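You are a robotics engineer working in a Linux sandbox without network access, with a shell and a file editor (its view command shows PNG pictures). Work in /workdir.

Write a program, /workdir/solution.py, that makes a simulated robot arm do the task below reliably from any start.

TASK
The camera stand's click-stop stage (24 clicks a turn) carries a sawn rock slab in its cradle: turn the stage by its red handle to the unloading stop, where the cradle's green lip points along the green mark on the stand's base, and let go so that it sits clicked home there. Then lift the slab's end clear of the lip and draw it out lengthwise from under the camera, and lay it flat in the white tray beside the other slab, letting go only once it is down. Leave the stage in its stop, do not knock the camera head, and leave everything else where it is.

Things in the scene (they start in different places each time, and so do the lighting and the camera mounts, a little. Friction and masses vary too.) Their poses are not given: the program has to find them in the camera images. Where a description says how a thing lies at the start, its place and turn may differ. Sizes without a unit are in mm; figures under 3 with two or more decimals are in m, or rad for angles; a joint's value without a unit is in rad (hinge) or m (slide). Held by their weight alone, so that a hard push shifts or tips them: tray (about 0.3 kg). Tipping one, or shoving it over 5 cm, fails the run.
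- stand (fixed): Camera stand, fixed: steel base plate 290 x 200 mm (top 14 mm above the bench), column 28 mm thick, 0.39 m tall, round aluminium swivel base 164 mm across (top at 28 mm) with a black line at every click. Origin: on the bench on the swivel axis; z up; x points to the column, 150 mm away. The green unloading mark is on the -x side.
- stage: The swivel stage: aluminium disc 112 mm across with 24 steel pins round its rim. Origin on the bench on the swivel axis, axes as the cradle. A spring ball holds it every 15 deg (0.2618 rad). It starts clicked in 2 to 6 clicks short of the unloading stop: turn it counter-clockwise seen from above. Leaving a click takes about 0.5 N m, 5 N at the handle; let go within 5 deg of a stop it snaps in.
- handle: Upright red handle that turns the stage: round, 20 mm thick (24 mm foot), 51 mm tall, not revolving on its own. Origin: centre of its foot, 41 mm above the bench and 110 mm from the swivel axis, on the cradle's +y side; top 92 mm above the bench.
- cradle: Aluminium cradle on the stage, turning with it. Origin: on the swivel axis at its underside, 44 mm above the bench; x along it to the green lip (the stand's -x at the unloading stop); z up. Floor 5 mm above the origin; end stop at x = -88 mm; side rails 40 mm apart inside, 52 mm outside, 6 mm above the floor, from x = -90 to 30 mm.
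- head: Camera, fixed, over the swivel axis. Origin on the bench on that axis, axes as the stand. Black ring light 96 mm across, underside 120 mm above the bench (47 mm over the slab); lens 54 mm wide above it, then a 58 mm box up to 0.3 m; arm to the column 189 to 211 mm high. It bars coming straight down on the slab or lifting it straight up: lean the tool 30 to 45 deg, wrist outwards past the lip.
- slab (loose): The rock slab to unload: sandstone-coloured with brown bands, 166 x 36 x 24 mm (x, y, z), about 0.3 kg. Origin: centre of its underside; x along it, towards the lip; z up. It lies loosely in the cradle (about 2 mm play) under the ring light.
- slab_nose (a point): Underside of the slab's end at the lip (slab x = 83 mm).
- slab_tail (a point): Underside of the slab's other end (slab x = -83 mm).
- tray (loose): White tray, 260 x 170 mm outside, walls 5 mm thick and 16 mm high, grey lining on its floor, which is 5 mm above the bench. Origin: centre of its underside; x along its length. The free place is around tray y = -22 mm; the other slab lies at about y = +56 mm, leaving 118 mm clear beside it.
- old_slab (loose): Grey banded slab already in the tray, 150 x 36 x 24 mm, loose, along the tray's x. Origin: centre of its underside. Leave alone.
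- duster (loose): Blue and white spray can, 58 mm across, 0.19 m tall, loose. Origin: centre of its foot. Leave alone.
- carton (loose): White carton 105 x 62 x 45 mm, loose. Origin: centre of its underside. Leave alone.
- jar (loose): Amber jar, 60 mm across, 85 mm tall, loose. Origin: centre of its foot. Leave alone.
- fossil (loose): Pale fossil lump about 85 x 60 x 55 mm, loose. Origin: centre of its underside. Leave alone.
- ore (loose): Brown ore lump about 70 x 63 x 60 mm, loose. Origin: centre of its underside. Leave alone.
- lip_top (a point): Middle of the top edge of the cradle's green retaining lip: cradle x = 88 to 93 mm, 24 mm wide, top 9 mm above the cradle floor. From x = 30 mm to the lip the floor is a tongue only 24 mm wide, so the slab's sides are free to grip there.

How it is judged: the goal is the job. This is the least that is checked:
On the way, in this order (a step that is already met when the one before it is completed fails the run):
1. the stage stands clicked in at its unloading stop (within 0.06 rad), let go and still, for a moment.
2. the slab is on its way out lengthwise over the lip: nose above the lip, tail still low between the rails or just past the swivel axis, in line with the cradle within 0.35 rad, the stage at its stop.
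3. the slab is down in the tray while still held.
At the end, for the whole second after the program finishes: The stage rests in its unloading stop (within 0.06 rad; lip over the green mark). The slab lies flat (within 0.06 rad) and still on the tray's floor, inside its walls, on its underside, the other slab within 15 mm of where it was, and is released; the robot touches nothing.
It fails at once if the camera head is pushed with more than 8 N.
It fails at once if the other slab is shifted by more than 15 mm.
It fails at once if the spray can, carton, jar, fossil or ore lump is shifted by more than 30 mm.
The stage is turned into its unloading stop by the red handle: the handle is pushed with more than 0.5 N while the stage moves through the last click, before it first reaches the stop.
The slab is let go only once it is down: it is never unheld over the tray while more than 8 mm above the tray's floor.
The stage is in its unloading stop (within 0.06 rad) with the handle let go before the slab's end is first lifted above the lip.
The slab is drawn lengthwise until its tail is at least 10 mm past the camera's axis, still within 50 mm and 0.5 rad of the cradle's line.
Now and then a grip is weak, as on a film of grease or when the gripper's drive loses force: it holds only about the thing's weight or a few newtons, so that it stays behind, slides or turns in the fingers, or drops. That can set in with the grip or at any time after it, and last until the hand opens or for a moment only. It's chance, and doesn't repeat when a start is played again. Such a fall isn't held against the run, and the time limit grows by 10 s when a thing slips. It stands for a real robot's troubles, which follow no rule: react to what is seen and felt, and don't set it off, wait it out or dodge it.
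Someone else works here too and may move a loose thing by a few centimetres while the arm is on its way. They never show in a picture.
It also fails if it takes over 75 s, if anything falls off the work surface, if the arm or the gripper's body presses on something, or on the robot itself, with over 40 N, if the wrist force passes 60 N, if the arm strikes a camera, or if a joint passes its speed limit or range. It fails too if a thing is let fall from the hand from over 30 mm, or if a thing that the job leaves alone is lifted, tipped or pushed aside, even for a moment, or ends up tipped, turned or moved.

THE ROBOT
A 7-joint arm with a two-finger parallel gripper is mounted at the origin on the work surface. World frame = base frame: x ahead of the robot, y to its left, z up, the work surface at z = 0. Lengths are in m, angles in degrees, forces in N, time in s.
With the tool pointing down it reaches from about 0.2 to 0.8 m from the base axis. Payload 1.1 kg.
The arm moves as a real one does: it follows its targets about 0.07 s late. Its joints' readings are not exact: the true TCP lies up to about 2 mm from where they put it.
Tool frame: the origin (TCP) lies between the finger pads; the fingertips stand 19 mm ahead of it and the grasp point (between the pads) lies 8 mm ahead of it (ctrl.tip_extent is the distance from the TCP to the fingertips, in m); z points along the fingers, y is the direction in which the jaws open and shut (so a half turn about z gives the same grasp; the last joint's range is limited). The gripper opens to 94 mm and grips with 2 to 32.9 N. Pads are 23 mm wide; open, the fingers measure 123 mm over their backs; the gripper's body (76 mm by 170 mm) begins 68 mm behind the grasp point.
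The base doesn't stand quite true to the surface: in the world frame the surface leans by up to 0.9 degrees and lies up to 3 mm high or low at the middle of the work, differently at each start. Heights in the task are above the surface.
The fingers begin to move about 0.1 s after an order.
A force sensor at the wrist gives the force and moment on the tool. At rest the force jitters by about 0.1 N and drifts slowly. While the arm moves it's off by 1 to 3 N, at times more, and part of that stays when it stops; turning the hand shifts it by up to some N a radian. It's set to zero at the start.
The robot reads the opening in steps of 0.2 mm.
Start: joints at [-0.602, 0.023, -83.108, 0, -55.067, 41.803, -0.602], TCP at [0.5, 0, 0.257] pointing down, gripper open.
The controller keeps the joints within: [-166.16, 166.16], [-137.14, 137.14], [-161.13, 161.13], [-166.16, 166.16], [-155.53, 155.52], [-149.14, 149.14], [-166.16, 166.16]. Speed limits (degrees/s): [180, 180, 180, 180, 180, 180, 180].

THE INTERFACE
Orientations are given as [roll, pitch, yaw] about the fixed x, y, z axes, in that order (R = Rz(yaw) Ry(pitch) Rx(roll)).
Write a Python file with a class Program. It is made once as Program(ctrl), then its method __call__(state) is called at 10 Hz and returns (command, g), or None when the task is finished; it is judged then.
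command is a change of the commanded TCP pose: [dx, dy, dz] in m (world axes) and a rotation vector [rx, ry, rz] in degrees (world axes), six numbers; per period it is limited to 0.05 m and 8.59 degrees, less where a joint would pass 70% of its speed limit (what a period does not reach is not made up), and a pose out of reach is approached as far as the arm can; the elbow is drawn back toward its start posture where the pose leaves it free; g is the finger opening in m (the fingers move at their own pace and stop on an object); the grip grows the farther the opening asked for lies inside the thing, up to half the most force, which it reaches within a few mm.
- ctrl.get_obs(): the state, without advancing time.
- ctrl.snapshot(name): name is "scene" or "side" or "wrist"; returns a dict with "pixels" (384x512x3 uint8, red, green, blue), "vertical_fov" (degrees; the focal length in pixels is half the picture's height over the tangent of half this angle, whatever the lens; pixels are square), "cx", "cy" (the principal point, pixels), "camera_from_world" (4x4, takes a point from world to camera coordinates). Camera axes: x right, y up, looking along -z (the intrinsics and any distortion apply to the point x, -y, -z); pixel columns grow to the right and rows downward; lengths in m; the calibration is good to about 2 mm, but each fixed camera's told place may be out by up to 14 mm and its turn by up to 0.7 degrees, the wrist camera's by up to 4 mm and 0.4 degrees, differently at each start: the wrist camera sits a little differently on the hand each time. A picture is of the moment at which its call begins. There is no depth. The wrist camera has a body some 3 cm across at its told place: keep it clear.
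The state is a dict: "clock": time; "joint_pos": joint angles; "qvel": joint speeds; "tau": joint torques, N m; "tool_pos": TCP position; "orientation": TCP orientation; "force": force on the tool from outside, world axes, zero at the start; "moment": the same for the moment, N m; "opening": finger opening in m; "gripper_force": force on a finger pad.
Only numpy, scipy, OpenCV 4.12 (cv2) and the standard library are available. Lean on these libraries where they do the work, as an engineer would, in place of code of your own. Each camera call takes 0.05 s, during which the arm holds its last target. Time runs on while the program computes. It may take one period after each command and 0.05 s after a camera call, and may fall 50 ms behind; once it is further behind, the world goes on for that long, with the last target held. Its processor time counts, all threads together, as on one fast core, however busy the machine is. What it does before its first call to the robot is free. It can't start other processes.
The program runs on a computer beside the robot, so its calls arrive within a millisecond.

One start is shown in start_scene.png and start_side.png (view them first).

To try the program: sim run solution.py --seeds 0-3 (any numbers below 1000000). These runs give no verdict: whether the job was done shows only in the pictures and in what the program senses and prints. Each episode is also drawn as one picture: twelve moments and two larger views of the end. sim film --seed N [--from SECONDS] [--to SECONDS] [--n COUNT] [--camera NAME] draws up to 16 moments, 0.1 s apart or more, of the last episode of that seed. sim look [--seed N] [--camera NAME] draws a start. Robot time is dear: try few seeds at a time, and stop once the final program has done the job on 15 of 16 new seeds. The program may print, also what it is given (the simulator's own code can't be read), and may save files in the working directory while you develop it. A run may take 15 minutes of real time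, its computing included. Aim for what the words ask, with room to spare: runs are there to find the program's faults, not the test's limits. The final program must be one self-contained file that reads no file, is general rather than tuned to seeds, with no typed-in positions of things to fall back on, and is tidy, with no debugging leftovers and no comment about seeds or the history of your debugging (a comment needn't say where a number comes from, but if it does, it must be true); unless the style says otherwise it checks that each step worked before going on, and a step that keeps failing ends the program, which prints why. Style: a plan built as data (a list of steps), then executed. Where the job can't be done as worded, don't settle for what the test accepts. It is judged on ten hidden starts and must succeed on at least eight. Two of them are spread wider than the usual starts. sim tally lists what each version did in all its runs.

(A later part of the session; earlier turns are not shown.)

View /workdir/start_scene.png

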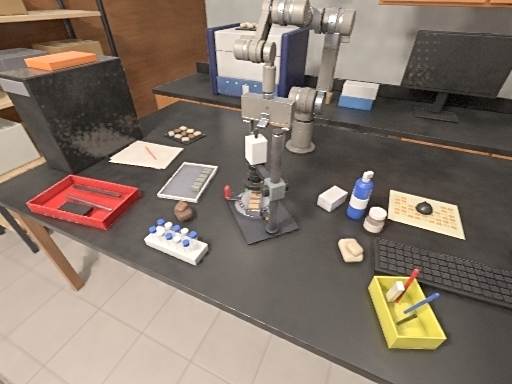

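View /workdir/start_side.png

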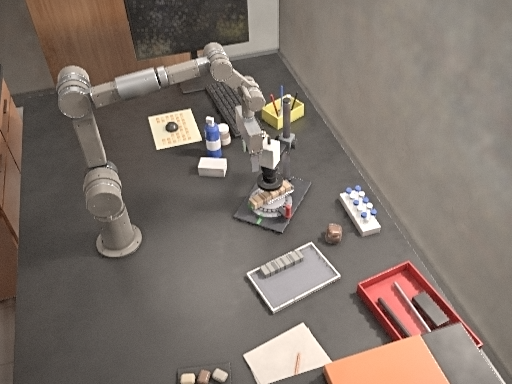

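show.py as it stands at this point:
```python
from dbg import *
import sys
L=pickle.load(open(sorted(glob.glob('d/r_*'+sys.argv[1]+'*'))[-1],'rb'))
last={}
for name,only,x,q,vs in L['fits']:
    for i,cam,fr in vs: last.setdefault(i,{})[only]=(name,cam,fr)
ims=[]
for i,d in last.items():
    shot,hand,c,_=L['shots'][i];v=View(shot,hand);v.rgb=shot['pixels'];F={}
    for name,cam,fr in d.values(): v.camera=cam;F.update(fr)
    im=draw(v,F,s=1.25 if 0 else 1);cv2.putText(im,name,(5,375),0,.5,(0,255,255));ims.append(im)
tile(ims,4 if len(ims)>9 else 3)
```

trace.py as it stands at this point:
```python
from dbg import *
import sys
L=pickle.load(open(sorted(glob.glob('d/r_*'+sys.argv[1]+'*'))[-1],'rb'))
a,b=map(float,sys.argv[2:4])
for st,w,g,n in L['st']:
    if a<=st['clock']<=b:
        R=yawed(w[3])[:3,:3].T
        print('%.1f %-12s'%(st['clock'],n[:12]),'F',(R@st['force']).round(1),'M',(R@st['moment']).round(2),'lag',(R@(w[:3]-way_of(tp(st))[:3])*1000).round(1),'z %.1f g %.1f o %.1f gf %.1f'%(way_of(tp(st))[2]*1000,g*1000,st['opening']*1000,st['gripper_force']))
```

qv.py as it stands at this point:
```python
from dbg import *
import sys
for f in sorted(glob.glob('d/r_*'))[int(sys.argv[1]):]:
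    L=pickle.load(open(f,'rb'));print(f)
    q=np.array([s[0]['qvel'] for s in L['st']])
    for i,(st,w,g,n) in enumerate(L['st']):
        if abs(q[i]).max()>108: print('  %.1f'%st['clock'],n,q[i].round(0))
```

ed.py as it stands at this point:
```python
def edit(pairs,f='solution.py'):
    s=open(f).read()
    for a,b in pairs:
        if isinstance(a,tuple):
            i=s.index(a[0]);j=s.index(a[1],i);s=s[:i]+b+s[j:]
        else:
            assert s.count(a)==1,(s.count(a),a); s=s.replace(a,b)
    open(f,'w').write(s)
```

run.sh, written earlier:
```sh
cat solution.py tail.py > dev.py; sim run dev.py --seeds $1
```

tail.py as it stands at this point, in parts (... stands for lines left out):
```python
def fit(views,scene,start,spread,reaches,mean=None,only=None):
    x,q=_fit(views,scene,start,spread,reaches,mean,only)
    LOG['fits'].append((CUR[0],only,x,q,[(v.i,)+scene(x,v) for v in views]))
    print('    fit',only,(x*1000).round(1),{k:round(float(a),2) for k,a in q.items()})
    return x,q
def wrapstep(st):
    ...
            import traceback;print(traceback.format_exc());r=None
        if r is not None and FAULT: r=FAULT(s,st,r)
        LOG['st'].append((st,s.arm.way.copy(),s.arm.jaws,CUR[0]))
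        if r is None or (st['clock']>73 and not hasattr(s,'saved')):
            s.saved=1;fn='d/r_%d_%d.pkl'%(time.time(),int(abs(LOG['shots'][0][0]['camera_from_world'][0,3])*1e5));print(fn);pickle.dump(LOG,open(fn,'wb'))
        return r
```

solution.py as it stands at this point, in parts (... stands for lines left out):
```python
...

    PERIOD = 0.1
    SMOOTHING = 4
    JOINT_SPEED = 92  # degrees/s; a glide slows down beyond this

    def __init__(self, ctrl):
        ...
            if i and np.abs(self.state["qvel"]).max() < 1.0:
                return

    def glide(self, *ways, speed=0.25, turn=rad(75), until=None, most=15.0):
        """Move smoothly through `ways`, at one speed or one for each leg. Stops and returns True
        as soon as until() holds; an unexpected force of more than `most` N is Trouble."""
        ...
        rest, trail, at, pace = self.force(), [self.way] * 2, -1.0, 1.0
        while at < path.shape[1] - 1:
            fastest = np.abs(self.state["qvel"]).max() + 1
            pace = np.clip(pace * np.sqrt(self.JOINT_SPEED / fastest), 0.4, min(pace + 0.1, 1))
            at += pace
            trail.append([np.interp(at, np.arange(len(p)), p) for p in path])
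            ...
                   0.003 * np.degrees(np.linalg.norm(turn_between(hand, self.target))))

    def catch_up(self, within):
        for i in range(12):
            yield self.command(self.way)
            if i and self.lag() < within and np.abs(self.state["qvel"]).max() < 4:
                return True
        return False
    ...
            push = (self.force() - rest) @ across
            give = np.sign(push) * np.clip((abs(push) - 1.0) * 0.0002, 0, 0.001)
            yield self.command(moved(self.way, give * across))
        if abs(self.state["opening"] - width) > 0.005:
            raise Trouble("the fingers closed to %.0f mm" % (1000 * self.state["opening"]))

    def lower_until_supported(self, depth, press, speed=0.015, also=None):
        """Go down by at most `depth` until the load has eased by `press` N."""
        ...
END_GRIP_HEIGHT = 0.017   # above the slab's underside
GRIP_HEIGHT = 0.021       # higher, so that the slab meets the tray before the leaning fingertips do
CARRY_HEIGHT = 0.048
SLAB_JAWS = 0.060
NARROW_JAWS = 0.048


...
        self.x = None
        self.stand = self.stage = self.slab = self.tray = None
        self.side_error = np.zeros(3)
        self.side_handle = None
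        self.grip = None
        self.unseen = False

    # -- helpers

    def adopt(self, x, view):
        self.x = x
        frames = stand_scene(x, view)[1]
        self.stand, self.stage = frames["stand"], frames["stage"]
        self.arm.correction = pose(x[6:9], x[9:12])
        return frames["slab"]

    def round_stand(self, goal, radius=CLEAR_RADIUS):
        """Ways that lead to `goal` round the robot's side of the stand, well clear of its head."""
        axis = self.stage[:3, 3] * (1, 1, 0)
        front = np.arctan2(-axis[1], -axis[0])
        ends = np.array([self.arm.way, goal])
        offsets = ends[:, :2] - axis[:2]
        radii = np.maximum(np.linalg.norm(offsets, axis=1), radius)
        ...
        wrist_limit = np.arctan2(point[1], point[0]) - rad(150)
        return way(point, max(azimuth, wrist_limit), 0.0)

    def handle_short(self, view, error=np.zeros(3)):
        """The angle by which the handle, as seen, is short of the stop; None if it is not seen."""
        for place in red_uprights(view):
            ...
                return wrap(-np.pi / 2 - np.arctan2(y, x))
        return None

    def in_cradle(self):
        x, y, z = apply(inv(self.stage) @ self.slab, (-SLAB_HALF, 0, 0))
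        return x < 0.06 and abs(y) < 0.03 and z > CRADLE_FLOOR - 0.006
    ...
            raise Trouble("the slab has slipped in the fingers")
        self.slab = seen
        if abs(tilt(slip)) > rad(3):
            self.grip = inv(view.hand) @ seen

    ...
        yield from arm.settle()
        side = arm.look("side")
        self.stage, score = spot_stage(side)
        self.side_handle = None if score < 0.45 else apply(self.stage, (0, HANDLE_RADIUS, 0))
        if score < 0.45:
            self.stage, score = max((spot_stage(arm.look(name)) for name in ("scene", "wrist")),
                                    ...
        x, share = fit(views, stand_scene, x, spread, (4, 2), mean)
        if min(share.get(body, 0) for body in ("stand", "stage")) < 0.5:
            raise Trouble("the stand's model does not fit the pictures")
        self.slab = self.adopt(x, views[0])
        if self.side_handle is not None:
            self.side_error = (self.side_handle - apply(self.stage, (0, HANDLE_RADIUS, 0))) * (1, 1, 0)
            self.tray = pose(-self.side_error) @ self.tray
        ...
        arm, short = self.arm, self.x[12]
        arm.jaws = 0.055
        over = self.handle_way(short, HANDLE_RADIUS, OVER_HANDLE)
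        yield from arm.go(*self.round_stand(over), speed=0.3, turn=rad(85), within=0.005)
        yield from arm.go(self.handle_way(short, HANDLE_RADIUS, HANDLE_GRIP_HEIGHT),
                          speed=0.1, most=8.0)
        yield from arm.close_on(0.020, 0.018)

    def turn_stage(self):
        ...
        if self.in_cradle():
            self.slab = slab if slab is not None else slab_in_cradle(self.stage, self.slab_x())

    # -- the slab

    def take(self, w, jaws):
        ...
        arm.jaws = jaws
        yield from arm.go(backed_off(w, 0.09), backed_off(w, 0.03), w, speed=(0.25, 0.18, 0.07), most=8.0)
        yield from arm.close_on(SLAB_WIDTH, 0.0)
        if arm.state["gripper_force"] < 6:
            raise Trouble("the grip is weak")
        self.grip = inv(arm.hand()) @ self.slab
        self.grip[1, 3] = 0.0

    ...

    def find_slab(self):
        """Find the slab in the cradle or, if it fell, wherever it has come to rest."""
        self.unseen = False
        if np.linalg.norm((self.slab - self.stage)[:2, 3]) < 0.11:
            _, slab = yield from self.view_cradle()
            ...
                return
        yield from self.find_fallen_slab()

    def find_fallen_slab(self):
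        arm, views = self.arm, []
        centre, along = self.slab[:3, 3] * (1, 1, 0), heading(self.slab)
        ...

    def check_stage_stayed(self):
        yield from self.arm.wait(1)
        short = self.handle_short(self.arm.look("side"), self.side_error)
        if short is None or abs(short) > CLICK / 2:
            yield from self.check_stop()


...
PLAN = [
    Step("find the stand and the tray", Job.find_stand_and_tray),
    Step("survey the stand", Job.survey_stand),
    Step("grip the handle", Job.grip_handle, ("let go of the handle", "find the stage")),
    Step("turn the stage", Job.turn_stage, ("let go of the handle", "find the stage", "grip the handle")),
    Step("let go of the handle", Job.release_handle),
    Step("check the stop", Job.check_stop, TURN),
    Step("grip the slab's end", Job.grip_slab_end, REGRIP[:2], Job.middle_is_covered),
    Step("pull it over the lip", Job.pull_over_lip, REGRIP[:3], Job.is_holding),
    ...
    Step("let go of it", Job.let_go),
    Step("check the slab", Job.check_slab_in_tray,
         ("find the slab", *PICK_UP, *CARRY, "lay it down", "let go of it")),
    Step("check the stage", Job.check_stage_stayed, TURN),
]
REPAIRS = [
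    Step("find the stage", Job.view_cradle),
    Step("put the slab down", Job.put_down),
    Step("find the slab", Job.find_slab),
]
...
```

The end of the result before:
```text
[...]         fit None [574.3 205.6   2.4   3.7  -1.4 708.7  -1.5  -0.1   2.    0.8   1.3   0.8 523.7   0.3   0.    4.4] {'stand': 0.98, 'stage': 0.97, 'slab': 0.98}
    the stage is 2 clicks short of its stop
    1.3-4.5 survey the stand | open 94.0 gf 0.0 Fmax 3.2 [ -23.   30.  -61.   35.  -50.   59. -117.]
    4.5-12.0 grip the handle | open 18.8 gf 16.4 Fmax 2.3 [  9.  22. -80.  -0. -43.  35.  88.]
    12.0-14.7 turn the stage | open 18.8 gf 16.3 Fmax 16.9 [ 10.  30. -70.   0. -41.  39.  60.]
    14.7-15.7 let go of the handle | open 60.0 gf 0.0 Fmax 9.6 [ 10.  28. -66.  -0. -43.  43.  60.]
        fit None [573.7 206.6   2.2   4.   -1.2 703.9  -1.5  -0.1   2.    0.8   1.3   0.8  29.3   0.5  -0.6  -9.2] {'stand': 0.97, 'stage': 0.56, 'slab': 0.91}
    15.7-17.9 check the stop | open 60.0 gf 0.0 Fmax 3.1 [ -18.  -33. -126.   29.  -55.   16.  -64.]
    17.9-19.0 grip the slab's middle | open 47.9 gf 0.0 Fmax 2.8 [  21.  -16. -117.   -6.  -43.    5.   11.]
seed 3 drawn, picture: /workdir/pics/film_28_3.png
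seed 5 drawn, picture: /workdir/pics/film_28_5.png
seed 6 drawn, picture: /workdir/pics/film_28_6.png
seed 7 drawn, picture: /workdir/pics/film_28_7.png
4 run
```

```bash
cd /workdir; python3 show.py 1799225202; mv m1.png m2.png; python3 show.py 1799225205;  python3 -c "
import cv2,numpy as np
cv2.imwrite('m1.png',np.vstack([cv2.imread('m2.png'),cv2.imread('m1.png')]))"; python3 trace.py 1799225202 4.3 12.2 | awk 'NR%3==0'; python3 trace.py 1799225202 14.5 18.2; python3 qv.py -2 | head -30
```

View /workdir/m1.png

```text
4.8 grip the han F [ 0.4  0.7 -2. ] M [-0.1   0.35 -0.02] lag [-5.5  9.3 -8.4] z 218.9 g 55.0 o 62.2 gf 0.0
5.2 grip the han F [-0.3 -0.4  0.1] M [-0.09  0.34 -0.  ] lag [ -7.2   8.2 -12.8] z 211.8 g 55.0 o 55.0 gf 0.0
5.5 grip the han F [ 0.6 -0.3  0.5] M [-0.05  0.28  0.01] lag [ -7.    5.4 -12.4] z 200.4 g 55.0 o 55.0 gf 0.0
5.8 grip the han F [0.3 0.6 0.5] M [-0.04  0.23  0.02] lag [ -6.3   1.2 -10.8] z 190.2 g 55.0 o 55.0 gf 0.0
6.0 grip the han F [ 0.2 -0.9  0.6] M [-0.04  0.2   0.01] lag [ -8.   -1.2 -11.6] z 183.2 g 55.0 o 55.0 gf 0.0
6.3 grip the han F [-1.1  0.4 -1.1] M [-0.03  0.18  0.01] lag [ -4.9  -3.1 -10. ] z 173.1 g 55.0 o 55.0 gf 0.0
6.7 grip the han F [-0.9  0.6 -1. ] M [-0.03  0.14  0.01] lag [ -4.   -4.8 -10.5] z 163.5 g 55.0 o 55.0 gf 0.0
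7.0 grip the han F [ 0.1 -0.1 -1. ] M [-0.03  0.08  0.  ] lag [ -4.1  -5.8 -11.2] z 152.8 g 55.0 o 55.0 gf 0.0
7.2 grip the han F [ 0.2  0.5 -0.4] M [-0.01  0.04  0.  ] lag [ -1.3  -5.  -10.3] z 141.0 g 55.0 o 55.0 gf 0.0
7.5 grip the han F [ 1.4  0.8 -1.7] M [-0.03 -0.05  0.  ] lag [-32.1   0.5  -6.2] z 133.2 g 55.0 o 55.0 gf 0.0
7.8 grip the han F [1.5 0.8 0.1] M [0.01 0.04 0.  ] lag [-2.5  0.9 -4.2] z 131.2 g 55.0 o 55.0 gf 0.0
8.2 grip the han F [ 0.8  0.3 -0.3] M [ 0.    0.01 -0.01] lag [ 2.9  1.4 -4.3] z 129.1 g 55.0 o 55.0 gf 0.0
8.4 grip the han F [0.7 0.7 0.2] M [0.03 0.01 0.01] lag [  4.3  -1.9 -18.6] z 123.9 g 55.0 o 55.0 gf 0.0
8.8 grip the han F [ 0.5 -0.4 -0.9] M [-0. -0.  0.] lag [  3.    1.  -13.8] z 95.3 g 55.0 o 55.0 gf 0.0
9.1 grip the han F [ 0.1 -0.  -0.9] M [ 0.01 -0.    0.01] lag [ 2.7  1.5 -2.6] z 77.6 g 55.0 o 55.0 gf 0.0
9.3 grip the han F [ 0.7 -0.  -0.3] M [ 0.01 -0.   -0.  ] lag [ 2.8  1.3 -1.4] z 76.3 g 55.0 o 55.0 gf 0.0
9.7 grip the han F [ 0.7  0.2 -0.5] M [ 0.02  0.01 -0.  ] lag [ 2.8  1.3 -1.4] z 76.4 g 55.0 o 55.0 gf 0.0
9.9 grip the han F [ 0.7  0.2 -0.2] M [0. 0. 0.] lag [ 2.8  1.2 -1.4] z 76.3 g 55.0 o 55.0 gf 0.0
10.2 grip the han F [ 0.7  0.1 -0.4] M [-0.  0. -0.] lag [ 0.7  0.3 -0.3] z 76.3 g 55.0 o 55.0 gf 0.0
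10.6 grip the han F [ 0.6 -0.3 -0.3] M [ 0.01  0.   -0.  ] lag [ 1.5  0.8 -0.3] z 75.2 g 55.0 o 55.0 gf 0.0
10.8 grip the han F [ 0.4  0.2 -0.6] M [-0.    0.01 -0.  ] lag [-0.2  0.2 -0. ] z 75.0 g 28.0 o 55.0 gf 0.0
11.2 grip the han F [ 0.6  0.3 -0.4] M [ 0.02  0.   -0.  ] lag [-0.6  0.   0. ] z 74.9 g 25.0 o 30.1 gf 0.0
11.4 grip the han F [ 0.5 -0.  -0.4] M [ 0.01 -0.   -0.  ] lag [-0.6 -0.   0. ] z 74.9 g 20.5 o 23.8 gf 0.0
11.8 grip the han F [ 0.4 -2.9  0.3] M [-0.54  0.05  0.01] lag [-0.6 -0.3  0.1] z 74.9 g 18.0 o 19.2 gf 3.5
12.1 turn the sta F [ 0.5 -2.2  8. ] M [-0.4   0.07  0.01] lag [-0.7  0.5  0.1] z 74.8 g 18.0 o 18.8 gf 16.5
14.6 turn the sta F [-8.  -0.2  7.9] M [ 0.08  1.45 -0.08] lag [ 0.2 15.4 -0.4] z 75.6 g 18.0 o 18.8 gf 16.4
14.7 turn the sta F [-6.4  1.   7.4] M [ 0.25  1.37 -0.01] lag [ 0.1 14.9 -0.5] z 75.7 g 18.0 o 18.8 gf 16.4
14.8 turn the sta F [-7.9  2.4  6.9] M [0.4  1.26 0.02] lag [ 0.  14.4 -0.6] z 75.8 g 18.0 o 18.8 gf 16.4
14.8 turn the sta F [-5.8 -7.9 11.6] M [-1.13  1.19 -0.27] lag [ 0.5 17.5 -0.5] z 75.8 g 18.0 o 18.8 gf 16.5
14.9 turn the sta F [-6.8 -4.1  9.4] M [-0.62  1.16 -0.25] lag [ 0.6 18.2 -0.5] z 75.8 g 18.0 o 18.8 gf 16.4
15.1 turn the sta F [-5.5 -3.9  8.6] M [-0.37  1.06 -0.18] lag [ 0.4 17.5 -0.6] z 75.9 g 18.0 o 18.8 gf 16.4
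15.2 turn the sta F [-5.3  0.6  8.9] M [-0.02  0.99 -0.12] lag [ 0.2 16.8 -0.7] z 76.0 g 18.0 o 18.8 gf 16.4
15.2 turn the sta F [-5.2  0.2  6.9] M [ 0.19  0.92 -0.05] lag [ 0.1 16.2 -0.8] z 76.1 g 18.0 o 18.8 gf 16.4
15.3 turn the sta F [-4.4  2.4  6. ] M [ 0.33  0.79 -0.01] lag [-0.  15.8 -0.9] z 76.2 g 18.0 o 18.8 gf 16.4
15.4 turn the sta F [-4.2 -7.6  9.8] M [-1.24  0.72 -0.24] lag [ 0.4 18.2 -0.8] z 76.2 g 18.0 o 18.8 gf 16.5
15.6 turn the sta F [-3.4 -4.4  7.8] M [-0.83  0.69 -0.26] lag [ 0.5 18.3 -0.9] z 76.2 g 18.0 o 18.8 gf 16.5
15.7 turn the sta F [-2.9 -2.   8.9] M [-0.58  0.63 -0.18] lag [ 0.1 15.6 -0.9] z 76.3 g 18.0 o 18.8 gf 16.4
15.8 turn the sta F [-2.9 -1.3  7.5] M [-0.26  0.62 -0.1 ] lag [-0.3 12.8 -1. ] z 76.4 g 18.0 o 18.8 gf 16.4
15.8 turn the sta F [-3.1 -0.5  6.5] M [-0.06  0.61 -0.05] lag [-0.6 10.3 -1.1] z 76.4 g 18.0 o 18.8 gf 16.4
15.9 turn the sta F [-2.9  0.9  6.8] M [0.13 0.61 0.01] lag [-0.8  9.  -1.1] z 76.4 g 18.0 o 18.8 gf 16.4
16.1 turn the sta F [-2.7  1.6  5.6] M [0.31 0.56 0.04] lag [-0.8  8.6 -1.1] z 76.5 g 18.0 o 18.8 gf 16.4
16.1 turn the sta F [-2.4  2.1  5.3] M [0.36 0.52 0.06] lag [-0.8  8.5 -1.1] z 76.5 g 18.0 o 18.8 gf 16.4
16.2 turn the sta F [-2.3  2.1  5.3] M [0.38 0.49 0.05] lag [-0.8  8.4 -1.1] z 76.5 g 18.0 o 18.8 gf 16.4
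16.4 turn the sta F [-2.2  2.3  5.1] M [0.39 0.48 0.07] lag [-0.8  8.4 -1.1] z 76.5 g 18.0 o 18.8 gf 16.4
16.4 turn the sta F [-2.2  2.2  5.2] M [0.41 0.47 0.07] lag [-0.8  8.4 -1.1] z 76.5 g 18.0 o 18.8 gf 16.4
16.6 turn the sta F [-2.1  2.2  5.2] M [0.41 0.47 0.06] lag [-0.8  8.4 -1.1] z 76.5 g 18.0 o 18.8 gf 16.4
16.6 turn the sta F [-2.2  2.2  5.2] M [0.4  0.48 0.06] lag [-0.8  8.4 -1.1] z 76.5 g 18.0 o 18.8 gf 16.4
16.8 turn the sta F [-2.1  2.2  5.2] M [0.4  0.47 0.06] lag [-0.8  8.4 -1.1] z 76.5 g 18.0 o 18.8 gf 16.4
16.9 turn the sta F [-2.1  2.2  5.1] M [0.41 0.47 0.07] lag [-0.8  8.4 -1.1] z 76.5 g 18.0 o 18.8 gf 16.4
16.9 turn the sta F [-2.3  2.2  5.2] M [0.39 0.48 0.06] lag [-0.8  8.4 -1.1] z 76.5 g 18.0 o 18.8 gf 16.4
17.1 let go of th F [-2.2  2.2  5.2] M [0.41 0.48 0.07] lag [-0.8  8.4 -1.1] z 76.5 g 45.0 o 18.8 gf 16.4
17.1 let go of th F [-2.1  2.2  5.2] M [0.4  0.47 0.07] lag [-0.8  8.4 -1.1] z 76.5 g 45.0 o 18.8 gf 16.4
17.2 let go of th F [ 0.9 -0.7 -1.1] M [-0.02 -0.02  0.01] lag [-0.6  8.6  0.2] z 75.2 g 45.0 o 31.5 gf 0.0
17.4 let go of th F [ 0.4 -0.3 -0.4] M [ 0.01 -0.01  0.  ] lag [-0.5  7.   4.6] z 74.4 g 60.0 o 43.2 gf 0.0
17.4 let go of th F [ 0.3 -0.2 -1. ] M [ 0.01 -0.01  0.  ] lag [-0.8  4.8 10.6] z 75.5 g 60.0 o 44.7 gf 0.0
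17.6 let go of th F [-0.  -0.6 -0.7] M [ 0.01 -0.   -0.  ] lag [-1.1  3.1 18.1] z 78.9 g 60.0 o 56.0 gf 0.0
17.6 let go of th F [ 0.9 -0.3 -1.3] M [0.01 0.   0.01] lag [-0.6  1.7 26.8] z 84.6 g 60.0 o 59.6 gf 0.0
17.8 let go of th F [ 1.2 -0.  -0.6] M [ 0.01  0.   -0.01] lag [ 0.2  1.4 24.8] z 97.3 g 60.0 o 60.0 gf 0.0
17.9 let go of th F [-2.1  0.2  0.2] M [ 0.01  0.   -0.  ] lag [-0.8  0.5 15.5] z 113.9 g 60.0 o 60.0 gf 0.0
17.9 let go of th F [-0.1 -0.5 -0.2] M [ 0.01 -0.01  0.  ] lag [-1.2  0.1  7.2] z 125.8 g 60.0 o 60.0 gf 0.0
18.1 check the st F [ 0.3 -0.7 -0.3] M [-0.01 -0.01 -0.  ] lag [6.  0.2 1.2] z 131.8 g 60.0 o 60.0 gf 0.0
18.1 check the st F [ 1.4 -0.8  0.2] M [ 0.    0.02 -0.01] lag [18.8 -0.3 -3. ] z 136.0 g 60.0 o 60.0 gf 0.0
d/r_1799225202_54045.pkl
  2.8 survey the stand [ -77.    0.  -14.   50.    0.   -2. -124.]
  2.9 survey the stand [ -72.   10.   -7.   46.    5.    0. -119.]
  5.5 grip the handle [ 29. -24. -19. -41.   3. -25. 109.]
  21.1 grip the handle [ 29. -19. -12. -37.   4. -22. 108.]
  34.5 grip the handle [ 29. -19. -12. -37.   4. -22. 108.]
d/r_1799225205_51896.pkl
  2.8 survey the stand [ -73.    0.  -14.   49.    3.   -3. -123.]
  2.9 survey the stand [ -69.   10.   -7.   47.    5.   -0. -119.]
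  5.6 grip the handle [ 28. -29. -24. -42.   3. -27. 110.]
  5.7 grip the handle [ 30. -20. -16. -45.   1. -20. 109.]
  21.2 grip the handle [ 39. -24. -11. -46.   2. -31. 121.]
  21.3 grip the handle [ 45. -15.  -4. -52.   0. -23. 126.]
  21.4 grip the handle [ 42.  -5.   0. -50.   0. -14. 116.]
  35.2 grip the handle [ 39. -25. -11. -45.   1. -31. 121.]
  35.3 grip the handle [ 44. -15.  -5. -52.   0. -24. 126.]
  35.4 grip the handle [ 42.  -6.   0. -50.   0. -15. 115.]
```

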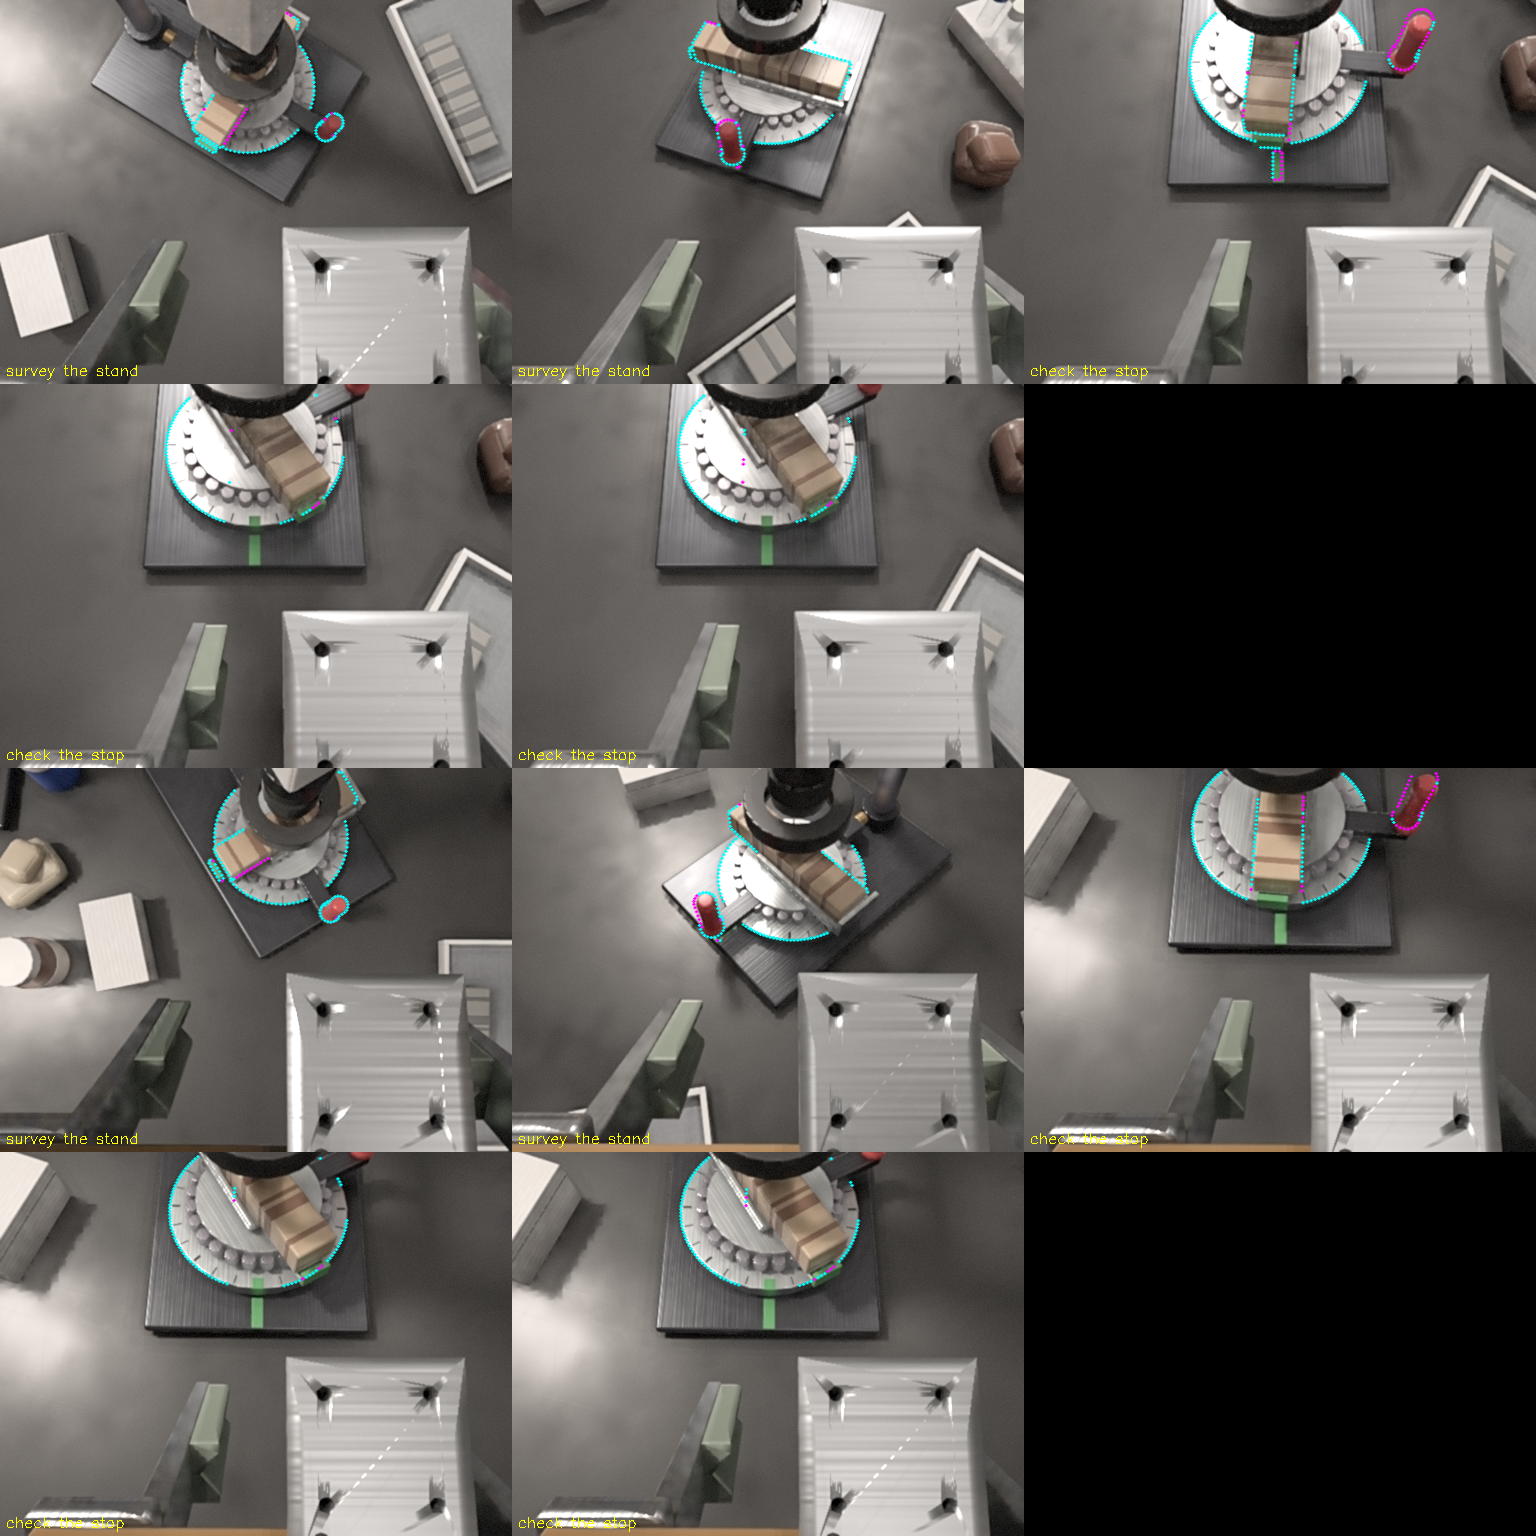

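```bash
cd /workdir; python3 - <<'E'
from ed import edit
edit([
(('    def adopt(self','    def round_stand'),'''    def adopt(self, x, view):
        """Take over a fit of the stand; a slab in the cradle goes along with the stage."""
        frames = stand_scene(x, view)[1]
        if self.slab is None:
            self.slab = frames["slab"]
        elif self.in_cradle():
            self.slab = frames["stage"] @ inv(self.stage) @ self.slab
        self.x, self.stand, self.stage = x, frames["stand"], frames["stage"]
        self.arm.correction = pose(x[6:9], x[9:12])
        return frames["slab"]

'''),
("        self.slab = self.adopt(x, views[0])\n","        self.adopt(x, views[0])\n"),
(('    def handle_short','    def in_cradle'),'''    def short_at(self, point):
        """The angle by which a handle standing at `point` is short of the stop."""
        x, y, _ = apply(inv(self.stand), point)
        return wrap(-np.pi / 2 - np.arctan2(y, x))

    def handle_short(self, view):
        """The same for the handle as it is seen; None if it is not seen."""
        for place in red_uprights(view):
            place = place - (self.side_error if view.hand is None else 0)
            if abs(np.linalg.norm(place[:2] - self.stand[:2, 3]) - HANDLE_RADIUS) < 0.025:
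                return self.short_at(place)
        return None

'''),
(('        yield from arm.close_on(0.020','    # -- the slab'),'''        yield from arm.close_on(0.020, 0.015)

    def turn_stage(self):
        """Follow the arc. The arm gives under the load, so finish on its measured position."""
        arm = self.arm
        arc = [self.handle_way(short, HANDLE_RADIUS, HANDLE_GRIP_HEIGHT)
               for short in np.linspace(self.x[12], 0, 25)]
        yield from arm.glide(*arc[1:], speed=0.05, most=32.0)
        yield from arm.wait(2)
        lead = 0.0
        for _ in range(25):
            short = self.short_at(arm.hand()[:3, 3])
            if abs(short) < rad(0.4):
                return
            lead = np.clip(lead + 0.25 * short, -rad(10), rad(10))
            yield arm.command(self.handle_way(-lead, HANDLE_RADIUS, HANDLE_GRIP_HEIGHT))
        raise Trouble("the handle stays %.0f deg short of the stop" % np.degrees(short))

    def release_handle(self):
        arm = self.arm
        here = way_of(arm.hand())
        arm.jaws = 0.075
        yield from arm.wait(3)
        if arm.state["opening"] < 0.035:
            yield from arm.open(0.075)
        yield from arm.glide(moved(here, (0, 0, OVER_HANDLE + 0.005 - here[2])), speed=0.15)

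    def view_cradle(self):
        """Look at the cradle from beyond the mark and refit the stage, and the slab if it is in it."""
        arm = self.arm
        goal = way(apply(self.stand, (-0.205, -0.015, 0.165)), wrap(heading(self.stand)), rad(33))
        in_front = abs(wrap(arm.way[3] - goal[3])) < rad(25)
        yield from arm.go(*([goal] if in_front else self.round_stand(goal)), speed=0.28, within=0.004)
        view = self.cradle_view = arm.look("wrist")
        short = self.handle_short(view)
        if short is None:
            short = self.handle_short(arm.look("side"))
        if short is None:
            raise Trouble("the handle is not to be seen")
        stage, places = self.stand @ yawed(np.pi - short), np.r_[0, np.arange(0.016, 0.09, 0.004)]
        place = places[likeliest_slab(view, [slab_in_cradle(stage, at) for at in places])]
        spread = np.r_[0.002, 0.002, 0.001, 0.002, 0.002, 0.004, [1e-4] * 6, 0.1, 0.005, 0.0015, 0.01]
        x, share = fit([view], stand_scene, np.r_[self.x[:12], short, place, 0, 0], spread, (12, 6, 3))
        if share.get("stage", 0) < 0.4:
            raise Trouble("the stage's model does not fit the picture")
        slab = self.adopt(x, view)
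        self.unseen = share.get("slab", 0) < 0.7
        if not self.unseen:
            self.slab = slab

    def check_stop(self):
        view = self.cradle_view
        clicks = clicks_to_mark([view], stand_scene(self.x, view)[1])
        if clicks is None:
            raise Trouble("the green mark is not to be seen")
        x = self.x.copy()
        x[[5, 12]] += (clicks - round(x[12] / CLICK)) * CLICK
        self.adopt(x, view)
        if abs(x[12]) > STOP_TOLERANCE:
            raise Trouble("the stage stands %.1f deg short of its stop" % np.degrees(x[12]))
        yield from ()

'''),
("SLAB_JAWS = 0.060\n","STOP_TOLERANCE = 0.03\nSLAB_JAWS = 0.060\n"),
("        self.side_handle = None\n        self.grip","        self.side_handle = self.cradle_view = None\n        self.grip"),
(('        self.unseen = False\n        if np.linalg','    def find_fallen'),'''        self.unseen = True
        if np.linalg.norm((self.slab - self.stage)[:2, 3]) < 0.11:
            yield from self.view_cradle()
        if self.unseen:
            yield from self.find_fallen_slab()
            self.unseen = False

'''),
('''        short = self.handle_short(self.arm.look("side"), self.side_error)
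        if short is None or abs(short) > CLICK / 2:
''','''        short = self.handle_short(self.arm.look("side"))
        if short is None or abs(short) > CLICK / 2:
            yield from self.view_cradle()
'''),
('''        if abs(self.state["opening"] - width) > 0.005:
            raise Trouble("the fingers closed to %.0f mm" % (1000 * self.state["opening"]))
''','''        if abs(self.state["opening"] - width) > 0.004:
            raise Trouble("the fingers closed to %.0f mm" % (1000 * self.state["opening"]))
        if self.state["gripper_force"] < 6:
            raise Trouble("the grip is weak")
'''),
('''        if arm.state["gripper_force"] < 6:
            raise Trouble("the grip is weak")
        self.grip =''','''        self.grip ='''),
('''("let go of the handle", "find the stage")),''','''("let go of the handle", "look at the cradle")),'''),
('''Job.turn_stage, ("let go of the handle", "find the stage", "grip the handle")),''','''Job.turn_stage,
         ("let go of the handle", "look at the cradle", "grip the handle")),'''),
('''    Step("check the stop", Job.check_stop, TURN),''','''    Step("look at the cradle", Job.view_cradle),
    Step("check the stop", Job.check_stop, (*TURN, "look at the cradle")),'''),
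('''    Step("find the stage", Job.view_cradle),\n''',''),
("Job.check_stage_stayed, TURN)",'Job.check_stage_stayed, (*TURN, "look at the cradle"))'),
("speed=0.25, turn=rad(75)","speed=0.25, turn=rad(58)"),
("speed=0.3, turn=rad(85), within","speed=0.3, turn=rad(72), within"),
("JOINT_SPEED = 92","JOINT_SPEED = 90"),
("pace * np.sqrt(self.JOINT_SPEED / fastest)","pace * self.JOINT_SPEED / fastest"),
("for i in range(12):\n            yield self.command(self.way)\n            if i and self.lag()","for i in range(10):\n            yield self.command(self.way)\n            if i and self.lag()"),
])
s=open('tail.py').read().replace("print('    fit',only,(x*1000).round(1),{k:round(float(a),2) for k,a in q.items()})","print('    fit',only,(x*1000).round(0).astype(int).tolist(),[round(float(a),2) for k,a in q.items()])").replace("st['clock']>73 and not hasattr(s,'saved')","st['clock']>73 and not hasattr(s,'saved') or np.linalg.norm(st['force'])>40")
open('tail.py','w').write(s)
E
bash run.sh 3,6,7 2>&1 | cut -c1-170
```

```text
seed 3: ran (41.19 s, 0.44 s of it while the program computed)
  peaks (forces smoothed over 0.04 s; joint_speed as a share of its limit): {'wrist_N': 20.08, 'joint_speed': 0.64}
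  printed:
    0.0-1.3 find the stand and the tray | open 94.0 gf 0.0 Fmax 2.4 [ -1.  -8. -76.   0. -61.  51.  -1.]
        fit None [563, -81, -1, 4, -6, 5542, -2, -1, 0, 1, 2, 0, 0, 1, -1, -10] [0.76, 0.83, 0.76]
        fit None [563, -81, -1, 2, -3, 7113, -2, -1, 0, 1, 2, 0, 1571, 1, -1, -7] [0.91, 0.9, 0.85]
    the stage is 6 clicks short of its stop
    1.3-4.5 survey the stand | open 94.0 gf 0.0 Fmax 2.6 [ -56.   29.  -63.   34.  -51.   59. -119.]
    4.5-11.0 grip the handle | open 18.8 gf 16.5 Fmax 7.2 [-19.   8. -96.  -0. -47.  29. 114.]
    11.0-15.5 turn the stage | open 18.8 gf 16.4 Fmax 19.0 [-14.  31. -69.  -0. -41.  40.  27.]
    15.5-16.5 let go of the handle | open 75.0 gf 0.0 Fmax 12.7 [-14.  29. -65.  -0. -42.  43.  27.]
        fit None [563, -80, -2, 2, -3, 7113, -2, -1, 0, 1, 2, 0, -3, 1, -1, -3] [0.89, 0.85, 0.83]
    16.5-19.1 look at the cradle | open 75.0 gf 0.0 Fmax 2.5 [ -54.    2.  -98.   32.  -54.   34. -105.]
    19.1-19.1 check the stop | open 75.0 gf 0.0 Fmax 0.0 [ -54.    2.  -98.   32.  -54.   34. -105.]
    19.1-22.1 grip the slab's end | open 36.0 gf 16.4 Fmax 3.5 [ -42.   11. -109.   49.  -46.   23. -112.]
    22.1-25.3 pull it over the lip | open 35.8 gf 16.4 Fmax 9.0 [ -47.    7. -108.   43.  -48.   26. -110.]
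    25.3-26.2 let it rest | open 47.9 gf 0.0 Fmax 1.5 [ -50.    5. -106.   41.  -51.   28. -109.]
        fit None [564, -80, -2, 2, -3, 7113, -2, -1, 0, 1, 2, 0, -12, 61, 1, -6] [0.99, 0.82, 0.93]
    26.2-27.1 see where it lies | open 47.9 gf 0.0 Fmax 1.6 [ -54.    2.  -98.   32.  -53.   34. -105.]
    27.1-30.1 grip the slab's middle | open 35.8 gf 16.4 Fmax 3.0 [ -39.    8. -106.   39.  -46.   23. -102.]
        fit slab [4, 2, 2, 0, 11, 0] [1.0]
    30.1-32.2 draw it out | open 35.8 gf 16.4 Fmax 4.6 [ -54.    8. -106.   41.  -50.   29. -115.]
    32.2-34.8 carry it to the tray | open 35.8 gf 16.4 Fmax 4.8 [-57.  20. -95.  46. -37.  21. -92.]
        fit slab [4, 2, 2, 0, 18, 1] [1.0]
        fit tray [-5, 0, 0, 0, -1, -26] [0.75]
        tray at [ 0.527 -0.39  -0.   ] moved [ -5. -11.  -0.] 1.5
    34.8-34.8 line it up | open 35.8 gf 16.4 Fmax 0.0 [-57.  20. -95.  46. -37.  21. -92.]
    34.8-37.7 lay it down | open 35.8 gf 16.4 Fmax 5.9 [-59.  27. -93.  48. -37.  20. -98.]
    37.7-38.6 let go of it | open 47.9 gf 0.0 Fmax 5.9 [-61.  22. -94.  46. -39.  21. -97.]
        fit tray [-2, -1, -1, 0, -2, -1] [0.77]
        tray at [ 0.527 -0.39  -0.001] moved [-0.  0. -0.] -0.0
        fit slab [0, 2, 3, 0, -17, -3] [0.9]
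    38.6-39.6 check the slab | open 47.9 gf 0.0 Fmax 2.5 [-63.  13. -89.  31. -44.  29. -84.]
    39.6-39.8 check the stage | open 47.9 gf 0.0 Fmax 0.5 [-63.  13. -89.  31. -44.  29. -84.]
    done: the stage is in its stop and the slab lies in the tray
    d/r_1799225315_54045.pkl
seed 6: ran (40.23 s, 0.17 s of it while the program computed)
  peaks (forces smoothed over 0.04 s; joint_speed as a share of its limit): {'wrist_N': 21.25, 'joint_speed': 0.66}
  printed:
    0.0-1.3 find the stand and the tray | open 94.0 gf 0.0 Fmax 1.7 [ -1.  -8. -76.   0. -61.  51.  -1.]
        fit None [527, 117, 3, 1, 4, 191, 0, 0, 3, 0, 1, 0, 0, -1, 0, -7] [0.81, 0.89, 0.73]
        fit None [527, 117, 3, 0, 4, 714, -1, 0, 2, 0, 1, 0, 524, -2, 0, -5] [0.96, 0.97, 0.8]
    the stage is 2 clicks short of its stop
    1.3-4.6 survey the stand | open 94.0 gf 0.0 Fmax 2.8 [ -33.   26.  -66.   34.  -52.   58. -121.]
    4.6-10.5 grip the handle | open 18.8 gf 16.4 Fmax 6.3 [  1.  13. -90.  -0. -46.  31.  80.]
    10.5-12.7 turn the stage | open 18.8 gf 16.4 Fmax 21.6 [  3.  22. -80.   0. -43.  35.  50.]
    12.7-13.7 let go of the handle | open 75.0 gf 0.0 Fmax 12.3 [  3.  19. -77.   0. -46.  39.  50.]
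        fit None [526, 118, 3, 0, 5, 714, -1, 0, 2, 0, 1, 0, -4, -2, 0, 0] [0.9, 0.81, 0.81]
    13.7-16.3 look at the cradle | open 75.0 gf 0.0 Fmax 2.1 [ -39.  -36. -127.   33.  -61.   22.  -82.]
    16.3-16.3 check the stop | open 75.0 gf 0.0 Fmax 0.0 [ -39.  -36. -127.   33.  -61.   22.  -82.]
    16.3-19.3 grip the slab's end | open 36.0 gf 16.4 Fmax 3.1 [ -20.  -15. -134.   54.  -42.    8.  -93.]
    19.3-23.1 pull it over the lip | open 35.8 gf 16.4 Fmax 3.7 [ -26.  -24. -136.   45.  -48.   11.  -88.]
    23.1-24.0 let it rest | open 47.9 gf 0.0 Fmax 2.2 [ -31.  -30. -136.   42.  -53.   14.  -87.]
        fit None [526, 118, 3, -1, 5, 714, -1, 0, 2, 0, 1, 0, -10, 58, 1, -1] [1.0, 0.72, 0.81]
    24.0-24.9 see where it lies | open 47.9 gf 0.0 Fmax 1.8 [ -39.  -36. -127.   33.  -62.   22.  -82.]
    24.9-27.8 grip the slab's middle | open 35.8 gf 16.4 Fmax 2.9 [ -15.  -17. -129.   39.  -44.    8.  -77.]
        fit slab [1, 1, 3, 0, 18, 1] [0.98]
    27.8-30.3 draw it out | open 35.8 gf 16.4 Fmax 4.5 [ -38.  -31. -139.   44.  -54.   15.  -95.]
    30.3-34.1 carry it to the tray | open 35.8 gf 16.4 Fmax 5.0 [ -48.    6. -112.   46.  -31.    5.  -72.]
        fit slab [6, 1, 2, 0, 26, 0] [1.0]
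        fit tray [-1, -3, 3, -1, 1, 37] [0.88]
        tray at [ 0.55  -0.327  0.003] moved [ 1. -4.  3.] -0.9
    34.1-34.1 line it up | open 35.8 gf 16.4 Fmax 0.0 [ -48.    6. -112.   46.  -31.    5.  -72.]
    34.1-36.8 lay it down | open 35.8 gf 16.4 Fmax 7.6 [ -48.   11. -113.   53.  -30.    3.  -80.]
    36.8-37.7 let go of it | open 47.9 gf 0.0 Fmax 7.0 [ -51.    4. -116.   49.  -33.    4.  -76.]
        fit tray [-3, -2, 4, -1, 2, -1] [0.82]
        tray at [ 0.548 -0.328  0.004] moved [-2. -1.  2.] -0.1
        fit slab [3, 2, 5, 3, 2, 4] [1.0]
    37.7-38.7 check the slab | open 47.9 gf 0.0 Fmax 1.7 [ -51.   -9. -110.   23.  -43.   14.  -51.]
    38.7-38.9 check the stage | open 47.9 gf 0.0 Fmax 0.3 [ -51.   -9. -110.   23.  -43.   14.  -51.]
    done: the stage is in its stop and the slab lies in the tray
    d/r_1799225311_54679.pkl
seed 7: ran (41.26 s, 0.51 s of it while the program computed)
  peaks (forces smoothed over 0.04 s; joint_speed as a share of its limit): {'wrist_N': 20.52, 'joint_speed': 0.63}
  printed:
    0.0-1.3 find the stand and the tray | open 94.0 gf 0.0 Fmax 1.4 [ -1.  -8. -75.   0. -61.  51.  -1.]
        fit None [574, 206, 2, 6, -4, 183, -2, 0, 2, 1, 1, 1, 0, 0, 0, 7] [0.78, 0.95, 0.92]
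        fit None [574, 206, 2, 4, -2, 708, -2, 0, 2, 1, 1, 1, 524, 0, 0, 5] [0.98, 0.97, 0.95]
    the stage is 2 clicks short of its stop
    1.3-4.8 survey the stand | open 94.0 gf 0.0 Fmax 4.4 [ -23.   31.  -61.   35.  -50.   60. -118.]
    4.8-10.8 grip the handle | open 18.8 gf 16.4 Fmax 2.3 [  9.  22. -80.  -0. -43.  35.  88.]
    10.8-13.1 turn the stage | open 18.8 gf 16.3 Fmax 20.8 [ 10.  31. -69.   0. -41.  40.  58.]
    13.1-14.1 let go of the handle | open 75.0 gf 0.0 Fmax 15.7 [ 10.  28. -66.   0. -43.  43.  58.]
        fit None [574, 207, 2, 3, -2, 708, -2, 0, 2, 1, 1, 1, -1, 1, 0, 2] [0.94, 0.8, 0.83]
    14.1-16.7 look at the cradle | open 75.0 gf 0.0 Fmax 3.8 [ -18.  -33. -126.   30.  -55.   16.  -64.]
    16.7-16.7 check the stop | open 75.0 gf 0.0 Fmax 0.0 [ -18.  -33. -126.   30.  -55.   16.  -64.]
    16.7-19.7 grip the slab's end | open 36.0 gf 16.4 Fmax 2.4 [  -3.   -7. -128.   54.  -34.    3.  -82.]
    19.7-23.6 pull it over the lip | open 36.0 gf 16.4 Fmax 6.5 [  -6.  -16. -131.   44.  -39.    5.  -73.]
    23.6-24.5 let it rest | open 47.9 gf 0.0 Fmax 6.5 [ -10.  -24. -132.   40.  -44.    8.  -71.]
        fit None [574, 207, 2, 3, -2, 708, -2, 0, 2, 1, 1, 1, -14, 58, 1, 2] [1.0, 0.62, 0.89]
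    24.5-25.4 see where it lies | open 47.9 gf 0.0 Fmax 1.8 [ -18.  -34. -127.   29.  -54.   16.  -64.]
    25.4-28.4 grip the slab's middle | open 35.8 gf 16.4 Fmax 2.4 [   1.   -8. -122.   36.  -37.    5.  -62.]
        fit slab [3, 0, 2, 0, 13, 1] [0.98]
    28.4-30.5 draw it out | open 35.8 gf 16.4 Fmax 3.4 [ -17.  -27. -137.   44.  -45.    9.  -80.]
    30.5-34.9 carry it to the tray | open 35.8 gf 16.4 Fmax 4.3 [ -45.   16. -100.   46.  -30.   11.  -74.]
        fit slab [4, 0, 2, 0, 27, 3] [0.98]
        fit tray [-1, 1, -2, 0, 1, -21] [0.79]
        tray at [ 0.6   -0.329 -0.002] moved [-8. -4. -2.] 1.8
    34.9-34.9 line it up | open 35.8 gf 16.4 Fmax 0.0 [ -45.   16. -100.   46.  -30.   11.  -74.]
    34.9-37.8 lay it down | open 35.8 gf 16.5 Fmax 7.5 [ -47.   22. -101.   51.  -31.    9.  -84.]
    37.8-38.7 let go of it | open 47.9 gf 0.0 Fmax 6.9 [ -50.   15. -103.   49.  -34.   10.  -83.]
        fit tray [0, -2, -2, 0, 1, 0] [0.79]
        tray at [ 0.598 -0.33  -0.002] moved [-2. -1.  0.] -0.0
        fit slab [3, 1, 5, 2, 5, 7] [1.0]
    38.7-39.7 check the slab | open 47.9 gf 0.0 Fmax 3.0 [-50.   4. -99.  27. -41.  19. -62.]
    39.7-39.9 check the stage | open 47.9 gf 0.0 Fmax 1.0 [-50.   4. -99.  27. -41.  19. -62.]
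    done: the stage is in its stop and the slab lies in the tray
    d/r_1799225312_50336.pkl
seed 3 drawn, picture: /workdir/pics/film_31_3.png
seed 6 drawn, picture: /workdir/pics/film_31_6.png
seed 7 drawn, picture: /workdir/pics/film_31_7.png
3 run
```

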